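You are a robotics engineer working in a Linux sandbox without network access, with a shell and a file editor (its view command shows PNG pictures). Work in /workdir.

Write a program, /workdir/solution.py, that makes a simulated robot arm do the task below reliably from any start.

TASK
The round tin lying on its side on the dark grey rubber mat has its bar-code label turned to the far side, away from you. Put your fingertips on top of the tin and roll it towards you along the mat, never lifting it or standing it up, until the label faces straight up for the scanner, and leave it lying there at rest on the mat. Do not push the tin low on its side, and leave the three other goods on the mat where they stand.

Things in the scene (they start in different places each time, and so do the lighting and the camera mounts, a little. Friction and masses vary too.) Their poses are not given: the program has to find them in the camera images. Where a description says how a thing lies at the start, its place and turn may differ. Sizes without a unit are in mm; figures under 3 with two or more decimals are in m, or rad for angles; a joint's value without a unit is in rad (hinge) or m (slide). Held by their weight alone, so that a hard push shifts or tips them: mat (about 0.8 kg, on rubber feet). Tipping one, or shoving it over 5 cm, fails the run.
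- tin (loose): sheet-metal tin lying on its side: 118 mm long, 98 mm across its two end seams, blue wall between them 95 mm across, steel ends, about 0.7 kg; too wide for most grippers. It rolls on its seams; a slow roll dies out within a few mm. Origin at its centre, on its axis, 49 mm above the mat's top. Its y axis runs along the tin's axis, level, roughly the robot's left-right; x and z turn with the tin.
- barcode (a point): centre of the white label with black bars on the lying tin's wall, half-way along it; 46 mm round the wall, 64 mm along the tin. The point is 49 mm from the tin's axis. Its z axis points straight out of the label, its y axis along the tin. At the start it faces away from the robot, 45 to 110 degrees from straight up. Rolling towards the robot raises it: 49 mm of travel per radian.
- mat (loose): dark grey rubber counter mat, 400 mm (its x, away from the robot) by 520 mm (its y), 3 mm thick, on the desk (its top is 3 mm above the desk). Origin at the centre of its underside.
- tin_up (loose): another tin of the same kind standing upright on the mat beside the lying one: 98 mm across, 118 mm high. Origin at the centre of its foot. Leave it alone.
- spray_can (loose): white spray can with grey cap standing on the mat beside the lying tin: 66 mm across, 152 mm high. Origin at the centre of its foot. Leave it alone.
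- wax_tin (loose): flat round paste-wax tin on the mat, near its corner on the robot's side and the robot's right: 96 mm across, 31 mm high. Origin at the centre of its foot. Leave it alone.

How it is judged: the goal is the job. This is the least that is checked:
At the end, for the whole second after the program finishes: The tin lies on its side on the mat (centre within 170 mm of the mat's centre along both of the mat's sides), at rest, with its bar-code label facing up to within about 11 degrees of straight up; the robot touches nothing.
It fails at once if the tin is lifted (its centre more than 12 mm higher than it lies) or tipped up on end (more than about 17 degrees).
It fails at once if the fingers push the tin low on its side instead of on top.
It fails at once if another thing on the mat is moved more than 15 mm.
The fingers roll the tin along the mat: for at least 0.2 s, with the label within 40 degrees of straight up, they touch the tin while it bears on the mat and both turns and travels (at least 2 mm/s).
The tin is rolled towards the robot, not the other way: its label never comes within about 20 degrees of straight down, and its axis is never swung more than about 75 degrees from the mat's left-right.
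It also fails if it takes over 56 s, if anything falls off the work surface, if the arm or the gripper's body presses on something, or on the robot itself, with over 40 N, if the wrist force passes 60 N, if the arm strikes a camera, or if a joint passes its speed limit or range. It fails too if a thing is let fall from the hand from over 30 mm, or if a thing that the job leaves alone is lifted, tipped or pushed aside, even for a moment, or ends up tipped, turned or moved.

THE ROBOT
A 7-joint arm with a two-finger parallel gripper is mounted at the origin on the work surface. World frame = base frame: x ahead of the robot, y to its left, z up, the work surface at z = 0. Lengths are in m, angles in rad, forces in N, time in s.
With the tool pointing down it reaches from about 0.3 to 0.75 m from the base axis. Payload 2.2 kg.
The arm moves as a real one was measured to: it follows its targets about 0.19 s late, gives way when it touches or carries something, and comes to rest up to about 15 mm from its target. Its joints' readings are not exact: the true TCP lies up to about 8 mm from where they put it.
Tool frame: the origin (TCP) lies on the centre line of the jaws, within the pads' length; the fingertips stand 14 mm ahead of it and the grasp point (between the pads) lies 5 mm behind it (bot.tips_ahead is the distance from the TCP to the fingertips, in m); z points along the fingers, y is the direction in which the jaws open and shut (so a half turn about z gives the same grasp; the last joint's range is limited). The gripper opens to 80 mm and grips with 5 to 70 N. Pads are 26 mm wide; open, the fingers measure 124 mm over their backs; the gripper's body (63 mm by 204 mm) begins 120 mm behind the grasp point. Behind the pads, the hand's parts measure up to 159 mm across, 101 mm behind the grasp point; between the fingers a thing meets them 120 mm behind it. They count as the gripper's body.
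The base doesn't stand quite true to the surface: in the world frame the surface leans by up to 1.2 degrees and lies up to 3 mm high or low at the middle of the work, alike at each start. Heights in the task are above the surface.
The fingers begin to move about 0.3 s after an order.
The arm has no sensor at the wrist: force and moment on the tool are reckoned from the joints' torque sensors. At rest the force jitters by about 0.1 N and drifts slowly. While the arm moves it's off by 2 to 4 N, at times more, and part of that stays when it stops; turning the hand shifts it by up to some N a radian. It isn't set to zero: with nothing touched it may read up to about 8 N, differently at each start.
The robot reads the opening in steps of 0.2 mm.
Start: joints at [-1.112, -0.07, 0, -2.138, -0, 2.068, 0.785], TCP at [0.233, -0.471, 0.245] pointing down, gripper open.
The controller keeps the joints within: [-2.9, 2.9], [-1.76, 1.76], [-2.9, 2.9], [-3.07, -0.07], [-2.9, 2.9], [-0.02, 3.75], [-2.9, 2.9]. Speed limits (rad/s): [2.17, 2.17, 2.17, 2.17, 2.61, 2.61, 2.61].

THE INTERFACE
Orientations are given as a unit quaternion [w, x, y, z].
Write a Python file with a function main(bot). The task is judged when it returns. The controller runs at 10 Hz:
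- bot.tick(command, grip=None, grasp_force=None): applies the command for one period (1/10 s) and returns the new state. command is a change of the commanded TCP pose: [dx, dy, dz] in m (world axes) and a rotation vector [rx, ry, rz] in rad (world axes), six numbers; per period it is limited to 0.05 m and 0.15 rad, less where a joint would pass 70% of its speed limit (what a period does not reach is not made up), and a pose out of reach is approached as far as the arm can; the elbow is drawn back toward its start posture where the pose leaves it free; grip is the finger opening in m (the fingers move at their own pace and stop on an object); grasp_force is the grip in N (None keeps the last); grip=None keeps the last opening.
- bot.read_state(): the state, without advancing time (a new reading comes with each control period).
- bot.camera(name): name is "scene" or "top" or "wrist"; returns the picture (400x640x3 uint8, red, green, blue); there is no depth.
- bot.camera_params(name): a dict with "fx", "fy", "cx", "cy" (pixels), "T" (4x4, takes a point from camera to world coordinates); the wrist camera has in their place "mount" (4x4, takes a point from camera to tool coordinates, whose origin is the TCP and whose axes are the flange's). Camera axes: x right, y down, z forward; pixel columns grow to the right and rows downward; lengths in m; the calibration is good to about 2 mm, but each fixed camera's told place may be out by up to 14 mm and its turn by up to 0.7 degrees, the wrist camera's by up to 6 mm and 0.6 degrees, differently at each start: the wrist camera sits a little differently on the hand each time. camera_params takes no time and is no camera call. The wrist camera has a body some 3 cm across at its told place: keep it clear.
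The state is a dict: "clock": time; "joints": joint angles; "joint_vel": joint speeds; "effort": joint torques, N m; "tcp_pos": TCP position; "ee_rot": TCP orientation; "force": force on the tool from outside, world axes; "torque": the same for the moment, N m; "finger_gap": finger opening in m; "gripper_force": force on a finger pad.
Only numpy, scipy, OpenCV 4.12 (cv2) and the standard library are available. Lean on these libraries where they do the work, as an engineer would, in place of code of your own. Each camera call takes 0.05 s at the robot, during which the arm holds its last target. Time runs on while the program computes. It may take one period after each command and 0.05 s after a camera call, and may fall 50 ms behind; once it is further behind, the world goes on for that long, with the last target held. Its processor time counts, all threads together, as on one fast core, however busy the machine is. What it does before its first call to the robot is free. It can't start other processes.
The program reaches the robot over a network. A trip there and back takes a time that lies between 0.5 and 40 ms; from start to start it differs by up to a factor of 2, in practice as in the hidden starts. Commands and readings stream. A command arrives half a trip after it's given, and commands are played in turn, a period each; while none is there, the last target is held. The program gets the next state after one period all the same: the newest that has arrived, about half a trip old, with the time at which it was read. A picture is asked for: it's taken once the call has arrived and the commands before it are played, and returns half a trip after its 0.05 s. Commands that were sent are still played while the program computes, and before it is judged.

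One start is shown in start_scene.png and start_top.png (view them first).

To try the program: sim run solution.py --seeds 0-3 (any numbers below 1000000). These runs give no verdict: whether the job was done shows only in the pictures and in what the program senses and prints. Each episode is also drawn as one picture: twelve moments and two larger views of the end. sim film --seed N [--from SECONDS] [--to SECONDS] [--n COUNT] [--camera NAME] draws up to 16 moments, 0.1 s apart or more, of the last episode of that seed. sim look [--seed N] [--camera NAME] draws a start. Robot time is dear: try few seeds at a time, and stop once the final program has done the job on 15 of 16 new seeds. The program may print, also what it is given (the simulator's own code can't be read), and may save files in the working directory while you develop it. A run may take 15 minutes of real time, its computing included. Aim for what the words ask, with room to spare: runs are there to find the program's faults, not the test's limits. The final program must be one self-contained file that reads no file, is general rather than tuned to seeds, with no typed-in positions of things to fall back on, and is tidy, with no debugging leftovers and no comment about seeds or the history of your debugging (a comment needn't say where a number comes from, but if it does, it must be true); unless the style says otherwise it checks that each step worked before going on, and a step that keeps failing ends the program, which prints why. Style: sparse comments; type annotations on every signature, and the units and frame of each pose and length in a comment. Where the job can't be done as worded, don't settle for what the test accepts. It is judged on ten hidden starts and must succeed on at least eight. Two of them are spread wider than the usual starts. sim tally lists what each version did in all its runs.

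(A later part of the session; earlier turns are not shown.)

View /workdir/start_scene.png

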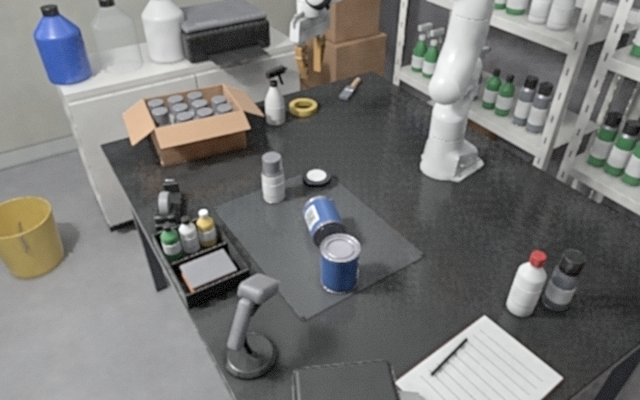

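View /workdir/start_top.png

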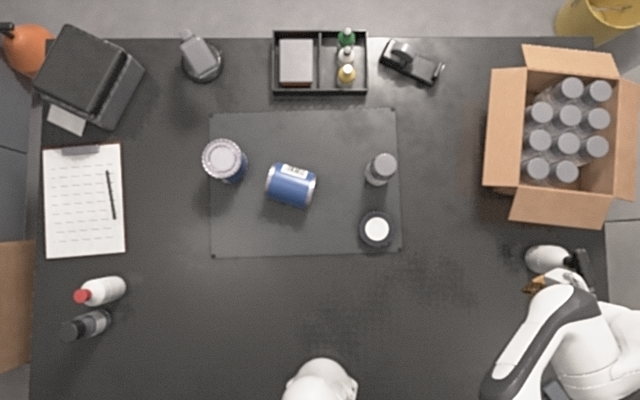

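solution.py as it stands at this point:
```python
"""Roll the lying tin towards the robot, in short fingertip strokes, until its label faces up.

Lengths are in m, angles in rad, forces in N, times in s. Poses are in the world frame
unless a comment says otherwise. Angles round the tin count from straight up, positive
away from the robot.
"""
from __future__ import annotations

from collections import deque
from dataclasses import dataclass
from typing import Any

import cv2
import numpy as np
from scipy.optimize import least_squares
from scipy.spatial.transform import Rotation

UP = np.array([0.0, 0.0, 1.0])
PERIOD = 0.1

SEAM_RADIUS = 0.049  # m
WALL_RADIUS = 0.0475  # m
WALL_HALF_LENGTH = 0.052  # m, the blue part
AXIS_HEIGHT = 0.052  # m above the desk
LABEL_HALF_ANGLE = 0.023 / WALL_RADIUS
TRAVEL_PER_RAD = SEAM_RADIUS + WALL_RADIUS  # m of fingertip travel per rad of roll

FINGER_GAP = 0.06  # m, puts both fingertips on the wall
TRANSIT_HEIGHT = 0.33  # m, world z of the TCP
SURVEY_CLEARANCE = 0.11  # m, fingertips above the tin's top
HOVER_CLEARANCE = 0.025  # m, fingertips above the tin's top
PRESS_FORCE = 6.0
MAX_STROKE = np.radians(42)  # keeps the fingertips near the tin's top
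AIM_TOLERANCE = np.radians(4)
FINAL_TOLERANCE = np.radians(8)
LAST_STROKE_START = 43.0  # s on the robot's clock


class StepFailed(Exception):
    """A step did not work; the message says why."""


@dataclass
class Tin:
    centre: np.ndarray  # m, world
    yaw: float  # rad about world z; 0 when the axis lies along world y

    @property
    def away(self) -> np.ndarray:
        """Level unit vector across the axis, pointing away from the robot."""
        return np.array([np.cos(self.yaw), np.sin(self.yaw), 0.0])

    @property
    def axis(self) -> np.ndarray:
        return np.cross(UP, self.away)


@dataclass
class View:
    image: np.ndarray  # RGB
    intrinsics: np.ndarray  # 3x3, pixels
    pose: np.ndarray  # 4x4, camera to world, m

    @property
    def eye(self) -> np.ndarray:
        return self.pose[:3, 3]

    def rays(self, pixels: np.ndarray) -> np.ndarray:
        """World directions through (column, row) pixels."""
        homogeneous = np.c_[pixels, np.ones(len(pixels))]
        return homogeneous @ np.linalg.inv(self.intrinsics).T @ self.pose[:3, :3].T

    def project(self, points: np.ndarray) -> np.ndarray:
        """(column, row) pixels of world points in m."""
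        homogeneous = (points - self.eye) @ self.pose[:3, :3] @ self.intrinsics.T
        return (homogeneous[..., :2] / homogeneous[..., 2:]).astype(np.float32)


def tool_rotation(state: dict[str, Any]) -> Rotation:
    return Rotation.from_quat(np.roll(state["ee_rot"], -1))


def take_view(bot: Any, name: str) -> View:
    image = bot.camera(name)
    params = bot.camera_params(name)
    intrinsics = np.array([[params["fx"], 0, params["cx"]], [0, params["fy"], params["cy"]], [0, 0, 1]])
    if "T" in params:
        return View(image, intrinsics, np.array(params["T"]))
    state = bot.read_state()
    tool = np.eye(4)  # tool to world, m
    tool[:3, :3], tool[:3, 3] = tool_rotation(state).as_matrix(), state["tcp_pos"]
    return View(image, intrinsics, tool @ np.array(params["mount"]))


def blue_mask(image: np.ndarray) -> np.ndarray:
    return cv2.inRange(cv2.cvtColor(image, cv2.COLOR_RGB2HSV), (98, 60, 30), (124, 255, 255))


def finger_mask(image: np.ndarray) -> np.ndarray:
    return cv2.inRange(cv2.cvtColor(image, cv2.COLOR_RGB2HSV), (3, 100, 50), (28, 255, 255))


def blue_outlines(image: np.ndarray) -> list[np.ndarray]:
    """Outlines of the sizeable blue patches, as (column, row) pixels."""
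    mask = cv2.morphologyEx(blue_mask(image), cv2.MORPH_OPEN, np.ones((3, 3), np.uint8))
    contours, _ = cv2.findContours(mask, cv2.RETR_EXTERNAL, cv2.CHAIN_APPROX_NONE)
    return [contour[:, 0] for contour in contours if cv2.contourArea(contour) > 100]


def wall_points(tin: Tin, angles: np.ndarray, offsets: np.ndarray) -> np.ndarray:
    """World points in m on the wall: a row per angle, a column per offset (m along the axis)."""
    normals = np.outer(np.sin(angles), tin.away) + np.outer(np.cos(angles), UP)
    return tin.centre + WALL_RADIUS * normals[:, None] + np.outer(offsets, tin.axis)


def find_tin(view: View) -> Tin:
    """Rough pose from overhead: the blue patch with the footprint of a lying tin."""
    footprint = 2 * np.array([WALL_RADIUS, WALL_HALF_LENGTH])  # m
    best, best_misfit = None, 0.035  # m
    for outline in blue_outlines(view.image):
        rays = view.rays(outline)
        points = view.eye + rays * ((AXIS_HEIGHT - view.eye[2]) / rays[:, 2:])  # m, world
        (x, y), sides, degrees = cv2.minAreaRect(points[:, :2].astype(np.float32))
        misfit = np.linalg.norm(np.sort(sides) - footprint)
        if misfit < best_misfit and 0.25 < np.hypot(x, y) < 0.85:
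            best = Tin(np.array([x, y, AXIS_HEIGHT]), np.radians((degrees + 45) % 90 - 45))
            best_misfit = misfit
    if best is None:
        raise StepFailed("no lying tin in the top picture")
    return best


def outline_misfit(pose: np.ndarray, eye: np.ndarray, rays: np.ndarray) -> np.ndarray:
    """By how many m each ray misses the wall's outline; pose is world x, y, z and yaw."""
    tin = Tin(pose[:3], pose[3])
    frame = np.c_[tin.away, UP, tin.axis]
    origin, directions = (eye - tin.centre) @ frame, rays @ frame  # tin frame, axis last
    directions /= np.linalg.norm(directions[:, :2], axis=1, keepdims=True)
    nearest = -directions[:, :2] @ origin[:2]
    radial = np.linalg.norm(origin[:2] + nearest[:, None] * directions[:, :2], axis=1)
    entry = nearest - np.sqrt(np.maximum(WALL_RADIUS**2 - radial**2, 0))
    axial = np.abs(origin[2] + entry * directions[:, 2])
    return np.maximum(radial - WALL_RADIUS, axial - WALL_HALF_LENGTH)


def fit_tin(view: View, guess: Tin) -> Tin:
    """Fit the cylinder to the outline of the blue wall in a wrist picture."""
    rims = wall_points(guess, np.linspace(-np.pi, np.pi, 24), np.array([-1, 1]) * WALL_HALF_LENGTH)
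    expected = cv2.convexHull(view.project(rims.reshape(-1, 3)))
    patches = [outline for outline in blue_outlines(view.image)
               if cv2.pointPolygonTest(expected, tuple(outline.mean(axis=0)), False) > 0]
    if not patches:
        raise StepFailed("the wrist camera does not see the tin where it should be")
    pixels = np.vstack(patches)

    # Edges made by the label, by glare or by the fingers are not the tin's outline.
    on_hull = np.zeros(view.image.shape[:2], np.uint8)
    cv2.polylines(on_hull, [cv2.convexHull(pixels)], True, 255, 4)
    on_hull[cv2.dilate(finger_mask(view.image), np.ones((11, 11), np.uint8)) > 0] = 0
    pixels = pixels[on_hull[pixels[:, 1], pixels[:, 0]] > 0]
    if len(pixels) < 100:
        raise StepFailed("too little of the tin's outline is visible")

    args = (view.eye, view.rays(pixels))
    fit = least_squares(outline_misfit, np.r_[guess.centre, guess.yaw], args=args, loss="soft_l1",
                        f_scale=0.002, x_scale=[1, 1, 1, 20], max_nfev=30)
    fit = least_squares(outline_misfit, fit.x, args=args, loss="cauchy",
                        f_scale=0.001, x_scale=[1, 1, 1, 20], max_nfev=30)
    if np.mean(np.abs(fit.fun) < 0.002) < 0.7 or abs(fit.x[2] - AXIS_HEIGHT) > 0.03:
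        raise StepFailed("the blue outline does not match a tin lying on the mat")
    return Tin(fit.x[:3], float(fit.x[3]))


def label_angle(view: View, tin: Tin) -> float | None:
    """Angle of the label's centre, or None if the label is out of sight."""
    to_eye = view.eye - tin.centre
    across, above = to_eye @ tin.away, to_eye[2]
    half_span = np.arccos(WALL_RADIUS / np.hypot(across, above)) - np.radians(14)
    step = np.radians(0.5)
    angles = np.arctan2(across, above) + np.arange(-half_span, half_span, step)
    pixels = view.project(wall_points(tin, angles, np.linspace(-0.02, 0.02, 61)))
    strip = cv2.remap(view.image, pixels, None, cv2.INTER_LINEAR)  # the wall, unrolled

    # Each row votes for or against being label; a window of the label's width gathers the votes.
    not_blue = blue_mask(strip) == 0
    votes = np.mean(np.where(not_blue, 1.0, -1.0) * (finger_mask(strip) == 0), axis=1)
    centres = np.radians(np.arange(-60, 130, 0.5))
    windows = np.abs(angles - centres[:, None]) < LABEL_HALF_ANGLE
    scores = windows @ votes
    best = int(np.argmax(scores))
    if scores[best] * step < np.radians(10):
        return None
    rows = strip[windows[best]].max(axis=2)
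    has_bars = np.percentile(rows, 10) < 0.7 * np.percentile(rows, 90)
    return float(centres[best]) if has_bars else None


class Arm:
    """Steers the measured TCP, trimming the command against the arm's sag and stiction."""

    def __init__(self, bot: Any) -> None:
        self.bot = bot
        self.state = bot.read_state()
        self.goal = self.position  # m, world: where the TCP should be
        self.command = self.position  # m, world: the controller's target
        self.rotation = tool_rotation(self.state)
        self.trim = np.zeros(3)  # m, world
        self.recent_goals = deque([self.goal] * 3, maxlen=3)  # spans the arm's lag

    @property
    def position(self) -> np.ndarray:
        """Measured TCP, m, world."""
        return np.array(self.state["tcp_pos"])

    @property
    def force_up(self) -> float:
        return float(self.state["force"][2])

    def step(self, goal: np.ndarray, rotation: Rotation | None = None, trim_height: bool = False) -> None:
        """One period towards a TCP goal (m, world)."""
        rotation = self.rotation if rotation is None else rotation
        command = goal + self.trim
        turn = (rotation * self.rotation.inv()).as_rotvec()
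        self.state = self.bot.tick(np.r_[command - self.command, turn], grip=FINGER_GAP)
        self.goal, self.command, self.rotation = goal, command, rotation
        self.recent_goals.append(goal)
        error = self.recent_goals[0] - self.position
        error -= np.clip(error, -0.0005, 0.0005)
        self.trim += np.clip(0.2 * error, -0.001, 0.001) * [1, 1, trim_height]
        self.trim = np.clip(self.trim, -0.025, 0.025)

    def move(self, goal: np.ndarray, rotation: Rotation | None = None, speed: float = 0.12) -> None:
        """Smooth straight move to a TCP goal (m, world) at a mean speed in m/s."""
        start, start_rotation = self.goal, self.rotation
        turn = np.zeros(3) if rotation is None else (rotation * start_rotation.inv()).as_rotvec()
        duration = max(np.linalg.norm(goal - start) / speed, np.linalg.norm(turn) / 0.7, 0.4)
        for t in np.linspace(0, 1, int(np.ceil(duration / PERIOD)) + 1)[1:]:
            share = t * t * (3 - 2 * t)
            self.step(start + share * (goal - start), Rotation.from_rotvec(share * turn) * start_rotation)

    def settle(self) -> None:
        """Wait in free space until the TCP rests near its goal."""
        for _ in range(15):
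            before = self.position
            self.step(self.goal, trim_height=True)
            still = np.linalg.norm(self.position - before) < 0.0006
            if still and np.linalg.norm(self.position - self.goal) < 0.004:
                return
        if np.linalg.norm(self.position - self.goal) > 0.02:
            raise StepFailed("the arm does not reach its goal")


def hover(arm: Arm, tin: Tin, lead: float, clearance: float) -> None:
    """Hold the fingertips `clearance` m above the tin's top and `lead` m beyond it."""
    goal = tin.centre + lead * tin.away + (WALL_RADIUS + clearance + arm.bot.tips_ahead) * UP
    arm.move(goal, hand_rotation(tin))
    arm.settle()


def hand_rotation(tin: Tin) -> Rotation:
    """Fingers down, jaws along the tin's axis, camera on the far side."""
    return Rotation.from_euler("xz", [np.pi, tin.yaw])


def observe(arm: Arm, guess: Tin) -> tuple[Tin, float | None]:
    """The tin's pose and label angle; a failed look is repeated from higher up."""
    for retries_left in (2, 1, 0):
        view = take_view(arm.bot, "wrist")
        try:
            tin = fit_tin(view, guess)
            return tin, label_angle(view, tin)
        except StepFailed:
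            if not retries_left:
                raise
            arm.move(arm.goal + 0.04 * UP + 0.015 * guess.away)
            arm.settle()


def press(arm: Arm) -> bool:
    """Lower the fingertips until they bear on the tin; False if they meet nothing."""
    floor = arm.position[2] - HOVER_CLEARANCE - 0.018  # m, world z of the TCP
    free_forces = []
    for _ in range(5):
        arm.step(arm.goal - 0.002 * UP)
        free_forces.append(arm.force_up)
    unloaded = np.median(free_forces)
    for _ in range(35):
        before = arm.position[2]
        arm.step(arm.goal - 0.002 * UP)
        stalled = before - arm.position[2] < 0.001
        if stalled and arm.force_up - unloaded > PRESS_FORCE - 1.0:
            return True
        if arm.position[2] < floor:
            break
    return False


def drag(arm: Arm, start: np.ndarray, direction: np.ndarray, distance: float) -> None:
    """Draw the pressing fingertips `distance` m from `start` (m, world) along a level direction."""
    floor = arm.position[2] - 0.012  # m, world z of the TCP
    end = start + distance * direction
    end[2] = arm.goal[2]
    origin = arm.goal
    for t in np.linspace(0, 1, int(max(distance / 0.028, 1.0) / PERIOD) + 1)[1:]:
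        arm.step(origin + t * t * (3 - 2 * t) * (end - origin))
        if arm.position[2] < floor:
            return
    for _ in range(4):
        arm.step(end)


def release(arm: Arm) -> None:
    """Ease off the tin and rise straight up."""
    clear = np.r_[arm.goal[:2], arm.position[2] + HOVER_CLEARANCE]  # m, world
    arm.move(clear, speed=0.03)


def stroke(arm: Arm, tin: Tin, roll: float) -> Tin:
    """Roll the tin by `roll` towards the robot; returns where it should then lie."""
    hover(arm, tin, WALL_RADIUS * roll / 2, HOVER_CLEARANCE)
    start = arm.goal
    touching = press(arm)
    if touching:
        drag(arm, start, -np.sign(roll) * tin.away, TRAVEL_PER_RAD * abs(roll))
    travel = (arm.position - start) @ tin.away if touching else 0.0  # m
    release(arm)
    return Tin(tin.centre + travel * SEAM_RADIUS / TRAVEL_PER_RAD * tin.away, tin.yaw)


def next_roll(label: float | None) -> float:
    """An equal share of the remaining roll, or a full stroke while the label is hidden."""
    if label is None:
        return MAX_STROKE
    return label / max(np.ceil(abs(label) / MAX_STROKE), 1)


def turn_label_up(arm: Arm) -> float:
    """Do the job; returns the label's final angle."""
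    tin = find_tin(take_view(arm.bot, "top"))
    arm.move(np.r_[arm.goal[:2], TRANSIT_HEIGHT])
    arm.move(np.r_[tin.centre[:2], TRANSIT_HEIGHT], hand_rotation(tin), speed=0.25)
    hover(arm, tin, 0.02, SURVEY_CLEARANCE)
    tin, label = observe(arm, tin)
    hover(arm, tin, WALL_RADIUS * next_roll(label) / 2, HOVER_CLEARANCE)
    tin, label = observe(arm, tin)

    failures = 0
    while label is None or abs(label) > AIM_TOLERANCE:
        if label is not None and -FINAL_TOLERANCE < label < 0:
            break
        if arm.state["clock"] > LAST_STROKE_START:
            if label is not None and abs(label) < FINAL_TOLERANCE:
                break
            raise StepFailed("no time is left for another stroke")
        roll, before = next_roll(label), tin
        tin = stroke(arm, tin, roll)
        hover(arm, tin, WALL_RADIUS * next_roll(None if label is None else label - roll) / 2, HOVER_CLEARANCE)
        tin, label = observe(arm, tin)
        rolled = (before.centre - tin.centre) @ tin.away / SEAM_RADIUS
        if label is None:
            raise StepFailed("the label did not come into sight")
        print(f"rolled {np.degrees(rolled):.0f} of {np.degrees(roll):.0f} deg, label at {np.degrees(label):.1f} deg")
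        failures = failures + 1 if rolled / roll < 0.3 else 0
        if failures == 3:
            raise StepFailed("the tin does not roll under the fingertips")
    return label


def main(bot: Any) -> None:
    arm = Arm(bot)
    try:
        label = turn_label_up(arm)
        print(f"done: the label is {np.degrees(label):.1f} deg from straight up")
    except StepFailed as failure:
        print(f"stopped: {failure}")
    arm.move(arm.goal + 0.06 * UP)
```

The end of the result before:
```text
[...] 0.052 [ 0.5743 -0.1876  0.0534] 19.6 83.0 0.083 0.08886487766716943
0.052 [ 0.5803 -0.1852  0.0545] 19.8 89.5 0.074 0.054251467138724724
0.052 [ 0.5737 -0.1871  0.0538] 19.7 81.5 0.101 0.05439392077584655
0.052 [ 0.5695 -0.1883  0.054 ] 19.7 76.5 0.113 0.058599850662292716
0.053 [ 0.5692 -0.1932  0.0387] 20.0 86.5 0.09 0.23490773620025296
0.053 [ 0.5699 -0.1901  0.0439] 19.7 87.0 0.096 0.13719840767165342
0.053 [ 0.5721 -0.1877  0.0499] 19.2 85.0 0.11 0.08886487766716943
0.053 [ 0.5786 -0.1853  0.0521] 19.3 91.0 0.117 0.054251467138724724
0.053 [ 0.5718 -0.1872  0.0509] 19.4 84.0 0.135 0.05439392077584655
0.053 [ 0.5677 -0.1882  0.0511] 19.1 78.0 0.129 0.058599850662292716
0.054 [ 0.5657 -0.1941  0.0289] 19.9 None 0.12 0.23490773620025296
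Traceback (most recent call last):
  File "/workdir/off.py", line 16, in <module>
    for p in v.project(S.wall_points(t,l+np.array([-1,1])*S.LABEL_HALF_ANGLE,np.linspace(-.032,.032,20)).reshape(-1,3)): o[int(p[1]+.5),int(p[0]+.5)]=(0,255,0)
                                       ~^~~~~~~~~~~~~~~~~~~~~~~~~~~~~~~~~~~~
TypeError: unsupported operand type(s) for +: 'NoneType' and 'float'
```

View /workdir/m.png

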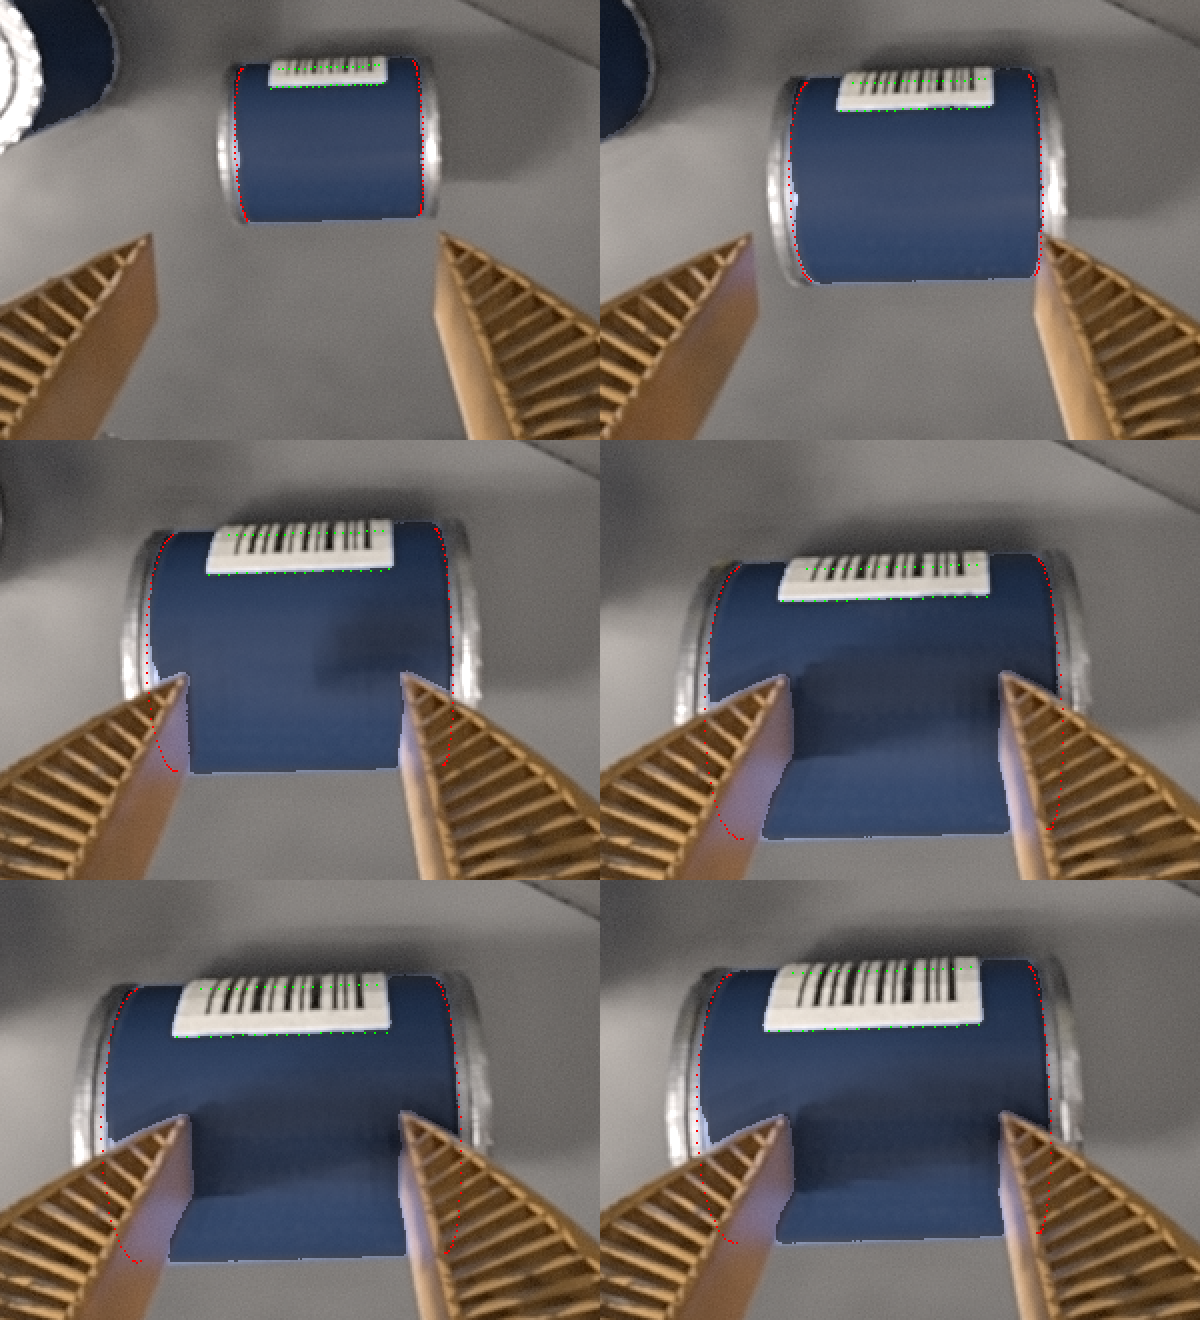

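```bash
cd /workdir; python3 - <<'E'
s=open('solution.py').read()
def rep(a,b):
    global s
    assert s.count(a)==1,a
    s=s.replace(a,b)
rep("WALL_HALF_LENGTH = 0.052","WALL_HALF_LENGTH = 0.051")
rep("LABEL_HALF_ANGLE = 0.023 / WALL_RADIUS","LABEL_RADIUS = 0.049  # m\nLABEL_HALF_ANGLE = 0.023 / LABEL_RADIUS")
rep('''def wall_points(tin: Tin, angles: np.ndarray, offsets: np.ndarray) -> np.ndarray:
    """World points in m on the wall: a row per angle, a column per offset (m along the axis)."""''','''def cylinder_points(tin: Tin, radius: float, angles: np.ndarray, offsets: np.ndarray) -> np.ndarray:
    """World points (m) at `radius` m: a row per angle, a column per offset (m along the axis)."""''')
rep("tin.centre + WALL_RADIUS * normals","tin.centre + radius * normals")
rep("rims = wall_points(guess, np.linspace(-np.pi, np.pi, 24), np.array([-1, 1]) * WALL_HALF_LENGTH)","rims = cylinder_points(guess, WALL_RADIUS, np.linspace(-np.pi, np.pi, 24), np.array([-1, 1]) * WALL_HALF_LENGTH)")
rep("wall_points(tin, angles,","cylinder_points(tin, LABEL_RADIUS, angles,")
rep("np.arccos(WALL_RADIUS / np.hypot","np.arccos(LABEL_RADIUS / np.hypot")
rep("def observe(arm: Arm, guess: Tin)","def observe(arm: Arm, guess: Tin, need_label: bool = False)")
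rep('''            return tin, label_angle(view, tin)
''','''            label = label_angle(view, tin)
            if label is None and need_label:
                raise StepFailed("the label is not in sight")
            return tin, label
''')
rep('''        tin = stroke(arm, tin, roll)
        hover(arm, tin, WALL_RADIUS * next_roll(None if label is None else label - roll) / 2, HOVER_CLEARANCE)
        tin, label = observe(arm, tin)
        rolled = (before.centre - tin.centre) @ tin.away / SEAM_RADIUS
        if label is None:
            raise StepFailed("the label did not come into sight")
        print(f"rolled {np.degrees(rolled):.0f} of {np.degrees(roll):.0f} deg, label at {np.degrees(label):.1f} deg")
''','''        tin = stroke(arm, tin, roll)
        line_up(arm, tin, next_roll(None if label is None else label - roll))
        far_enough = (first.centre - tin.centre) @ tin.away > SEAM_RADIUS * MAX_STROKE * 0.7
        tin, label = observe(arm, tin, need_label=label is not None or far_enough)
        rolled = (before.centre - tin.centre) @ tin.away / SEAM_RADIUS
        print(f"rolled the tin {np.degrees(rolled):.1f} of {np.degrees(roll):.1f} deg")
''')
rep("    hover(arm, tin, WALL_RADIUS * next_roll(label) / 2, HOVER_CLEARANCE)\n","    line_up(arm, tin, next_roll(label))\n")
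rep("    hover(arm, tin, WALL_RADIUS * roll / 2, HOVER_CLEARANCE)\n","    line_up(arm, tin, roll)\n")
rep("    failures = 0\n","    first, failures = tin, 0\n")
rep('''def hand_rotation(''','''def line_up(arm: Arm, tin: Tin, roll: float) -> None:
    """Hover where a stroke of `roll` starts, so that its middle falls on the tin's top."""
    hover(arm, tin, WALL_RADIUS * roll / 2, HOVER_CLEARANCE)


def hand_rotation(''')
open('solution.py','w').write(s)
E
cat > dbg_tail.py <<'E'

import pickle
_LOG=[];_V=[]
_step=Arm.step
def _s(self,*a,**k):
    import sys
    _step(self,*a,**k); f=sys._getframe(1); n=f.f_code.co_name
    if n=='move': n=f.f_back.f_code.co_name
    _LOG.append((self.state['clock'],n,self.goal.copy(),self.position,self.trim.copy(),np.array(self.state['force'])))
Arm.step=_s
_la=label_angle
def label_angle(v,t):
    l=_la(v,t); _V.append((v.image,v.intrinsics,v.pose,t.centre,t.yaw,l)); print('  look',round(_LOG[-1][0],1),t.centre.round(4),round(np.degrees(t.yaw),1),None if l is None else round(np.degrees(l),1)); return l
_main=main
def main(bot):
    top=bot.camera('top')
    _main(bot)
    v=take_view(bot,'scene')
    name='d/run_%d_%d.pk'%tuple(_V[0][3][:2]*1000); print(name)
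    pickle.dump(dict(log=_LOG,views=_V,top=top,scene=(v.image,v.intrinsics,v.pose)),open(name,'wb'))
E
cat solution.py dbg_tail.py > dbg.py; sim run dbg.py --seeds 2-3
```

```text
seed 2: ran (22.67 s)
  peaks (forces smoothed over 0.04 s; joint_speed as a share of its limit): {'wrist_N': 9.66, 'joint_speed': 0.2}
  printed:
      look 4.2 [ 0.533  -0.1196  0.0429] -3.1 61.5
      look 5.6 [ 0.5343 -0.1148  0.0471] -2.3 62.0
      look 13.8 [ 0.5086 -0.1138  0.0476] -2.9 30.0
    rolled the tin 30.1 of 31.0 deg
      look 20.7 [ 0.4845 -0.112   0.0476] -2.7 -0.5
    rolled the tin 28.3 of 30.0 deg
    done: the label is -0.5 deg from straight up
    d/run_532_-119.pk
seed 3: ran (29.62 s)
  peaks (forces smoothed over 0.04 s; joint_speed as a share of its limit): {'wrist_N': 10.31, 'joint_speed': 0.19}
  printed:
      look 3.8 [ 0.5202 -0.2472  0.0539] -15.6 90.5
      look 5.1 [ 0.5225 -0.2448  0.0562] -15.2 90.5
      look 13.2 [ 0.495  -0.2367  0.0563] -15.2 58.0
    rolled the tin 33.5 of 30.2 deg
      look 20.5 [ 0.4716 -0.2298  0.057 ] -15.3 28.0
    rolled the tin 28.4 of 29.0 deg
      look 27.7 [ 0.449  -0.2233  0.057 ] -14.7 -1.0
    rolled the tin 27.6 of 28.0 deg
    done: the label is -1.0 deg from straight up
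    d/run_520_-247.pk
seed 2 drawn, picture: /workdir/pics/film_3_2.png
seed 3 drawn, picture: /workdir/pics/film_3_3.png
2 run
```

View /workdir/pics/film_3_3.png

```bash
cd /workdir; python3 -c "
import pickle,numpy as np
np.set_printoptions(precision=1,suppress=True)
D=pickle.load(open('d/run_520_-247.pk','rb'))
for t,n,g,p,tr,f in D['log'][35:135]: print(round(t,1),n,g*1e3,(p-g)*1e3,tr*1e3,f)
"; sim film --seed 3 --from 6 --to 13 --n 12 --camera wrist
```

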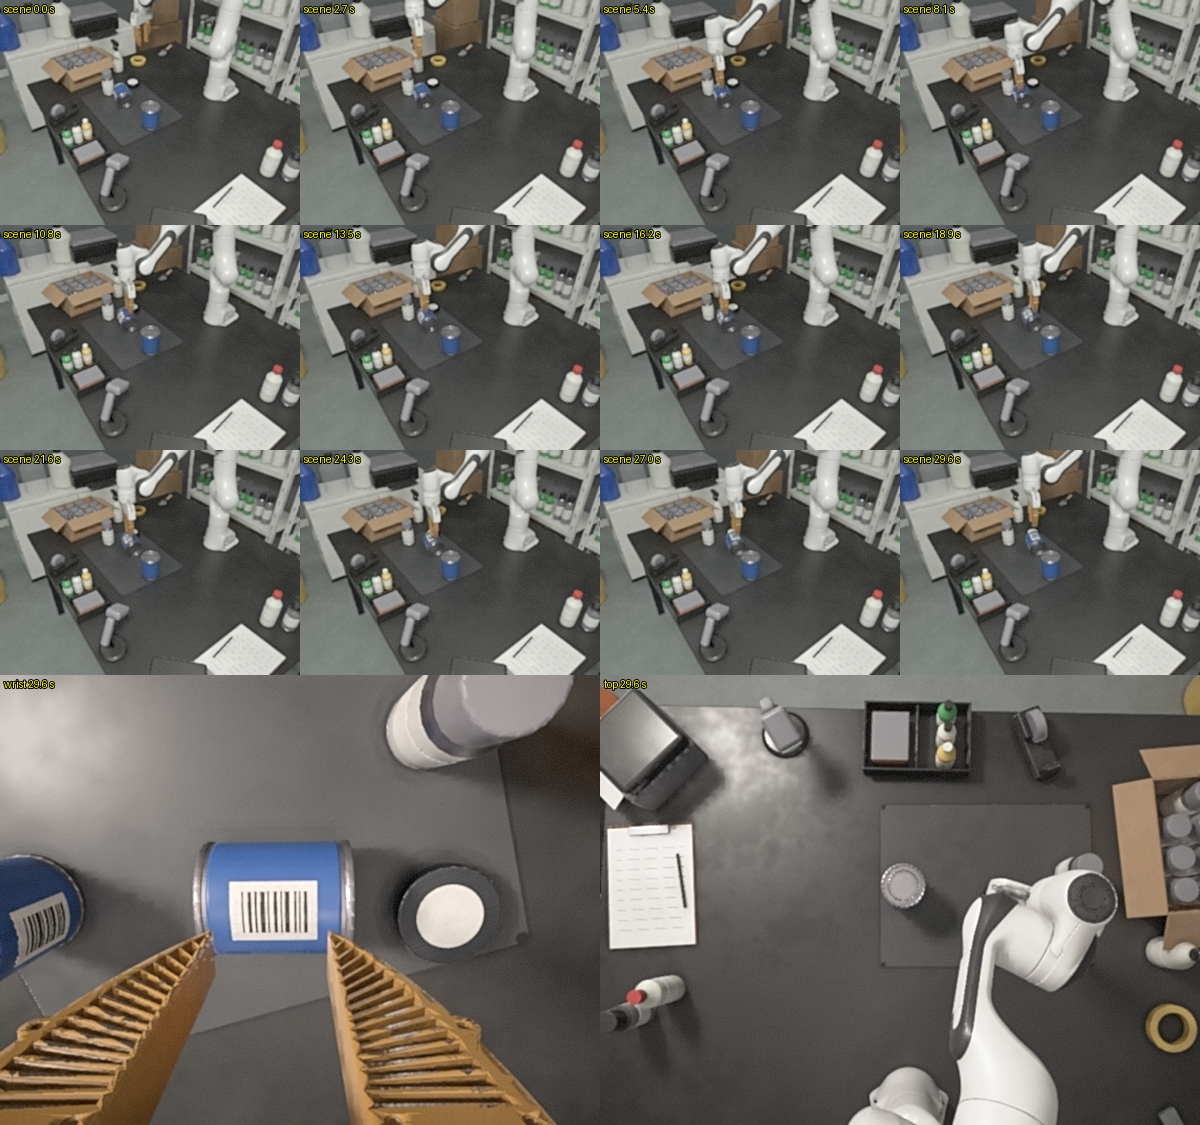

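```text
3.7 settle [ 544.7 -261.1  223.5] [ 2.3 -0.5 -1.6] [ 1.2 -5.2  0.3] [ 0.1 -0.   0.8]
3.8 settle [ 544.7 -261.1  223.5] [ 2.4 -0.8 -1.6] [ 0.8 -5.1  0.5] [0.  0.1 0.4]
4.0 hover [ 544.2 -260.7  219.9] [ 2.7 -1.7  1.8] [ 0.5 -5.   0.5] [0.2 0.4 0.3]
4.1 hover [ 542.8 -259.5  210.5] [ 4.2 -3.1 11. ] [ 0.1 -4.8  0.5] [0.1 0.4 0.7]
4.2 hover [ 540.8 -257.8  197.2] [ 6.1 -5.  22.2] [-0.3 -4.4  0.5] [0.6 0.3 1.5]
4.3 hover [ 538.5 -255.8  181.9] [ 7.3 -6.3 30.9] [-0.8 -4.   0.5] [0.2 0.2 1.3]
4.4 hover [ 536.2 -253.9  166.7] [ 7.2 -6.5 34.9] [-1.2 -3.6  0.5] [-0.5 -0.2  1.9]
4.5 hover [ 534.2 -252.2  153.4] [ 6.2 -5.8 33.6] [-1.5 -3.2  0.5] [-0.5 -0.2  2.2]
4.6 hover [ 532.7 -251.   144. ] [ 4.6 -4.4 27.2] [-1.6 -3.   0.5] [0.6 0.3 1.5]
4.7 hover [ 532.2 -250.6  140.4] [ 2.1 -2.4 16.2] [-1.6 -3.   0.5] [-0.2  1.   0.8]
4.8 settle [ 532.2 -250.6  140.4] [-0.3 -0.5  5.4] [-1.6 -3.   0.2] [-0.2  1.6  0.9]
4.9 settle [ 532.2 -250.6  140.4] [-1.7  0.5 -0.1] [-1.3 -3.   0.2] [-0.2  1.3  0.6]
5.0 settle [ 532.2 -250.6  140.4] [-2.   0.5 -1.1] [-1.  -3.   0.4] [-0.2  1.2  0.9]
5.1 settle [ 532.2 -250.6  140.4] [-1.7  0.2 -1. ] [-0.8 -3.   0.5] [0.2 1.2 1.2]
5.3 hover [ 532.6 -250.2  140.8] [-1.9 -0.4 -1.4] [-0.6 -3.   0.5] [0.1 1.4 0.8]
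5.4 hover [ 533.4 -249.3  141.6] [-2.7 -1.2 -2.2] [-0.3 -3.   0.5] [0.  1.3 0.8]
5.5 hover [ 534.2 -248.5  142.4] [-3.4 -1.7 -3.1] [-0.1 -3.   0.5] [0.2 1.1 0.7]
5.6 hover [ 534.6 -248.1  142.7] [-3.4 -1.3 -3.5] [ 0.2 -3.   0.5] [0.3 1.1 0.6]
5.7 settle [ 534.6 -248.1  142.7] [-2.9 -0.3 -3.5] [ 0.6 -3.   1. ] [0.4 0.9 0.5]
5.8 settle [ 534.6 -248.1  142.7] [-2.6  0.5 -3.5] [ 1.1 -3.   1.6] [0.8 0.8 0.7]
5.9 settle [ 534.6 -248.1  142.7] [-2.5  0.7 -3.6] [ 1.5 -3.   2.2] [0.7 0.8 0.5]
6.0 settle [ 534.6 -248.1  142.7] [-2.5  0.7 -3.6] [ 1.9 -3.1  2.8] [0.7 0.8 0.5]
6.1 settle [ 534.6 -248.1  142.7] [-2.5  0.5 -3.5] [ 2.2 -3.1  3.4] [0.7 1.  0.5]
6.2 settle [ 534.6 -248.1  142.7] [-2.1  0.2 -3.2] [ 2.6 -3.1  4. ] [0.9 1.3 0.6]
6.3 press [ 534.6 -248.1  140.7] [-1.5 -0.1 -0.6] [ 2.8 -3.1  4. ] [0.9 1.1 0.7]
6.4 press [ 534.6 -248.1  138.7] [-1.1 -0.2  1.8] [ 2.9 -3.1  4. ] [0.9 1.3 0.6]
6.5 press [ 534.6 -248.1  136.7] [-1.1 -0.2  3.8] [ 3.  -3.1  4. ] [0.9 1.3 0.7]
6.6 press [ 534.6 -248.1  134.7] [-1.1 -0.2  5.7] [ 3.1 -3.1  4. ] [0.9 1.4 0.7]
6.7 press [ 534.6 -248.1  132.7] [-1.1 -0.3  7.7] [ 3.2 -3.1  4. ] [0.8 1.5 0.9]
6.8 press [ 534.6 -248.1  130.7] [-1.1 -0.4  9.2] [ 3.3 -3.1  4. ] [0.8 1.6 1.1]
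6.9 press [ 534.6 -248.1  128.7] [-0.8 -0.6 10. ] [ 3.4 -3.1  4. ] [0.7 1.6 1.1]
7.0 press [ 534.6 -248.1  126.7] [-0.5 -0.7 10.1] [ 3.4 -3.   4. ] [0.6 1.3 1.4]
7.1 press [ 534.6 -248.1  124.7] [-0.2 -0.9  9.9] [ 3.4 -2.9  4. ] [0.6 0.9 1.7]
7.2 press [ 534.6 -248.1  122.7] [ 0.2 -1.   9.8] [ 3.4 -2.8  4. ] [0.7 0.8 1.5]
7.3 press [ 534.6 -248.1  120.7] [ 0.5 -1.2  9.7] [ 3.4 -2.7  4. ] [0.6 0.5 1.5]
7.4 press [ 534.6 -248.1  118.7] [ 0.8 -1.3  9.8] [ 3.3 -2.5  4. ] [0.4 0.6 1.4]
7.5 press [ 534.6 -248.1  116.7] [ 1.1 -1.4  9.9] [ 3.2 -2.3  4. ] [0.4 0.3 1.1]
7.6 press [ 534.6 -248.1  114.7] [ 1.4 -1.5 10.1] [ 3.  -2.2  4. ] [0.7 0.2 1.3]
7.7 press [ 534.6 -248.1  112.7] [ 1.6 -1.5 10.1] [ 2.8 -2.   4. ] [0.9 0.4 1.4]
7.8 press [ 534.6 -248.1  110.7] [ 1.7 -1.4 10.2] [ 2.6 -1.8  4. ] [0.7 0.5 2.2]
7.9 press [ 534.6 -248.1  108.7] [ 2.2 -1.7 11.5] [ 2.2 -1.5  4. ] [0.9 0.6 3.3]
8.0 press [ 534.6 -248.1  106.7] [ 2.8 -1.8 13.4] [ 1.8 -1.3  4. ] [0.8 0.7 3.4]
8.1 press [ 534.6 -248.1  104.7] [ 3.  -1.8 14.9] [ 1.3 -1.   4. ] [0.8 0.5 4.5]
8.2 press [ 534.6 -248.1  102.7] [ 3.3 -1.9 16.5] [ 0.7 -0.8  4. ] [0.8 0.3 5.4]
8.3 press [ 534.6 -248.1  100.7] [ 3.8 -2.  18.1] [ 0.  -0.5  4. ] [1.  0.5 6.1]
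8.4 drag [ 534.1 -248.   100.7] [ 4.7 -2.2 17.8] [-0.7 -0.2  4. ] [1.  0.3 7.2]
8.5 drag [ 532.9 -247.6  100.7] [ 6.3 -2.6 17.5] [-1.5  0.2  4. ] [0.9 0.4 7.5]
8.6 drag [ 530.9 -247.1  100.7] [ 8.5 -3.2 17.3] [-2.5  0.6  4. ] [1.1 0.7 8. ]
8.7 drag [ 528.4 -246.4  100.7] [11.2 -4.  17. ] [-3.5  1.   4. ] [1.2 0.9 9.4]
8.8 drag [ 525.3 -245.6  100.7] [14.2 -4.8 16.8] [-4.5  1.6  4. ] [1.7 1.1 9.9]
8.9 drag [ 521.8 -244.6  100.7] [16.4 -5.4 16.9] [-5.5  2.2  4. ] [2.2 1.  9.8]
9.0 drag [ 518.1 -243.6  100.7] [17.4 -5.6 17.1] [-6.5  2.8  4. ] [2.8 1.1 9.9]
9.1 drag [ 514.1 -242.5  100.7] [17.5 -5.5 17.4] [-7.5  3.4  4. ] [2.5 1.2 9.7]
9.2 drag [ 510.  -241.4  100.7] [16.9 -5.3 17.6] [-8.5  3.9  4. ] [ 2.   1.  10.1]
9.3 drag [ 506.  -240.3  100.7] [15.9 -4.9 17.8] [-9.5  4.4  4. ] [ 1.5  1.  10.4]
9.4 drag [ 502.  -239.2  100.7] [14.6 -4.4 17.9] [-10.5   4.7   4. ] [1.1 0.8 9.8]
9.5 drag [ 498.2 -238.2  100.7] [13.  -3.9 17.9] [-11.5   5.    4. ] [ 1.3  0.9 10.4]
9.6 drag [ 494.8 -237.3  100.7] [11.2 -3.3 17.8] [-12.2   5.2   4. ] [ 1.3  1.  10.4]
9.7 drag [ 491.7 -236.4  100.7] [ 9.2 -2.7 17.7] [-12.6   5.3   4. ] [ 1.4  1.1 10.6]
9.8 drag [ 489.2 -235.8  100.7] [ 6.9 -2.  17.5] [-12.8   5.3   4. ] [ 1.4  1.1 10.4]
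9.9 drag [ 487.2 -235.2  100.7] [ 4.4 -1.3 17.3] [-12.8   5.3   4. ] [ 1.4  1.  10.3]
10.0 drag [ 486.  -234.9  100.7] [ 1.8 -0.5 17.1] [-12.6   5.3   4. ] [ 1.1  1.2 10.5]
10.1 drag [ 485.5 -234.8  100.7] [-0.8  0.3 16.8] [-12.2   5.2   4. ] [ 1.   1.6 10.1]
10.2 drag [ 485.5 -234.8  100.7] [-3.   0.9 16.6] [-11.6   5.1   4. ] [ 1.   1.3 10.1]
10.3 drag [ 485.5 -234.8  100.7] [-4.2  1.3 16.5] [-10.8   5.    4. ] [1.  0.8 9.9]
10.4 drag [ 485.5 -234.8  100.7] [-4.6  1.4 16.5] [-10.    4.8   4. ] [0.8 0.9 9.7]
10.5 drag [ 485.5 -234.8  100.7] [-4.6  1.4 16.5] [-9.2  4.6  4. ] [0.7 0.9 9.9]
10.6 release [ 485.5 -234.8  101.3] [-4.6  1.4 15.9] [-8.4  4.4  4. ] [0.7 1.  9.8]
10.7 release [ 485.5 -234.8  103. ] [-4.6  1.4 14.2] [-7.6  4.3  4. ] [0.7 0.9 9.8]
10.8 release [ 485.5 -234.8  105.6] [-4.5  1.4 11.6] [-6.8  4.1  4. ] [0.6 0.9 9.5]
10.9 release [ 485.5 -234.8  109. ] [-4.4  1.4  8.6] [-6.   3.9  4. ] [0.6 0.7 8.4]
11.0 release [ 485.5 -234.8  112.8] [-4.2  1.4  5.1] [-5.3  3.7  4. ] [0.6 0.7 6.9]
11.1 release [ 485.5 -234.8  117.1] [-4.   1.3  1.4] [-4.6  3.6  4. ] [0.7 0.6 5.3]
11.2 release [ 485.5 -234.8  121.5] [-3.8  1.3 -2.5] [-3.9  3.4  4. ] [0.7 0.7 3.7]
11.3 release [ 485.5 -234.8  125.9] [-3.5  1.2 -6.2] [-3.3  3.2  4. ] [0.5 0.5 1.5]
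11.4 release [ 485.5 -234.8  130.1] [-3.1  1.1 -9.5] [-2.8  3.1  4. ] [0.5 0.3 0.2]
11.5 release [ 485.5 -234.8  134. ] [ -2.9   1.1 -11.8] [-2.3  3.   4. ] [ 0.2  0.6 -1.1]
11.6 release [ 485.5 -234.8  137.3] [ -2.5   0.9 -12.4] [-1.9  2.9  4. ] [ 0.1  0.6 -1.1]
11.7 release [ 485.5 -234.8  139.9] [ -1.8   0.6 -11.4] [-1.7  2.9  4. ] [ 0.1  0.7 -1. ]
11.8 release [ 485.5 -234.8  141.6] [-1.2  0.4 -9.3] [-1.5  2.9  4. ] [-0.1  0.3 -1. ]
11.9 release [ 485.5 -234.8  142.2] [-0.7  0.2 -6.7] [-1.5  2.9  4. ] [ 0.2  0.5 -1.3]
12.0 hover [ 488.9 -235.7  142.3] [-3.8  1.1 -4.7] [-1.5  2.9  4. ] [ 0.5  0.7 -1.1]
12.1 hover [ 496.4 -237.7  142.5] [-10.8   3.   -3.7] [-1.5  2.9  4. ] [ 0.3  0.6 -1.5]
12.2 hover [ 503.9 -239.8  142.7] [-16.9   4.9  -2.1] [-1.2  2.8  4. ] [-0.   0.7 -1.5]
12.3 hover [ 507.3 -240.7  142.7] [-16.8   5.2   0.9] [-0.2  2.5  4. ] [ 0.   0.7 -0.9]
12.4 settle [ 507.3 -240.7  142.7] [-11.8   4.1   3.6] [0.8 1.9 3.3] [0.1 0.4 0.1]
12.5 settle [ 507.3 -240.7  142.7] [-7.4  3.   4.4] [1.8 1.4 2.6] [-0.1  0.6 -0.3]
12.6 settle [ 507.3 -240.7  142.7] [-4.8  2.2  3.6] [2.7 1.1 2. ] [ 0.1  1.2 -0.5]
12.7 settle [ 507.3 -240.7  142.7] [-3.3  1.5  2.3] [3.2 0.9 1.6] [-0.3  0.7 -0.2]
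12.8 settle [ 507.3 -240.7  142.7] [-2.3  1.   1.1] [3.6 0.8 1.5] [-0.4  0.7  0.1]
12.9 settle [ 507.3 -240.7  142.7] [-1.5  0.6  0.2] [3.8 0.8 1.5] [-0.5  0.9 -0.1]
13.0 settle [ 507.3 -240.7  142.7] [-0.8  0.3 -0.2] [3.8 0.8 1.5] [-0.4  1.  -0.4]
13.1 settle [ 507.3 -240.7  142.7] [-0.2  0.1 -0.4] [3.8 0.8 1.5] [-0.4  1.1 -0.4]
13.2 settle [ 507.3 -240.7  142.7] [ 0.2 -0.  -0.4] [3.8 0.8 1.5] [-0.4  0.9 -0.4]
13.4 hover [ 507.2 -240.6  142.7] [ 0.6 -0.2 -0.4] [3.8 0.8 1.5] [-0.4  1.  -0.5]
13.5 hover [ 506.9 -240.3  142.7] [ 0.8 -0.5 -0.3] [3.8 0.8 1.5] [-0.5  0.9 -0.5]
13.6 hover [ 506.7 -240.   142.8] [ 1.1 -0.7 -0.4] [3.8 0.8 1.5] [-0.5  1.1 -0.6]
13.7 hover [ 506.6 -239.9  142.8] [ 1.2 -0.8 -0.4] [3.7 0.8 1.5] [-0.3  1.  -0.6]
13.8 settle [ 506.6 -239.9  142.8] [ 1.2 -0.7 -0.4] [3.6 0.8 1.5] [-0.4  0.9 -0.5]
13.9 press [ 506.6 -239.9  140.8] [ 1.3 -0.6  1.6] [3.5 0.8 1.5] [-0.4  0.9 -0.6]
picture: /workdir/pics/part_0_3.png
```

View /workdir/pics/part_0_3.png

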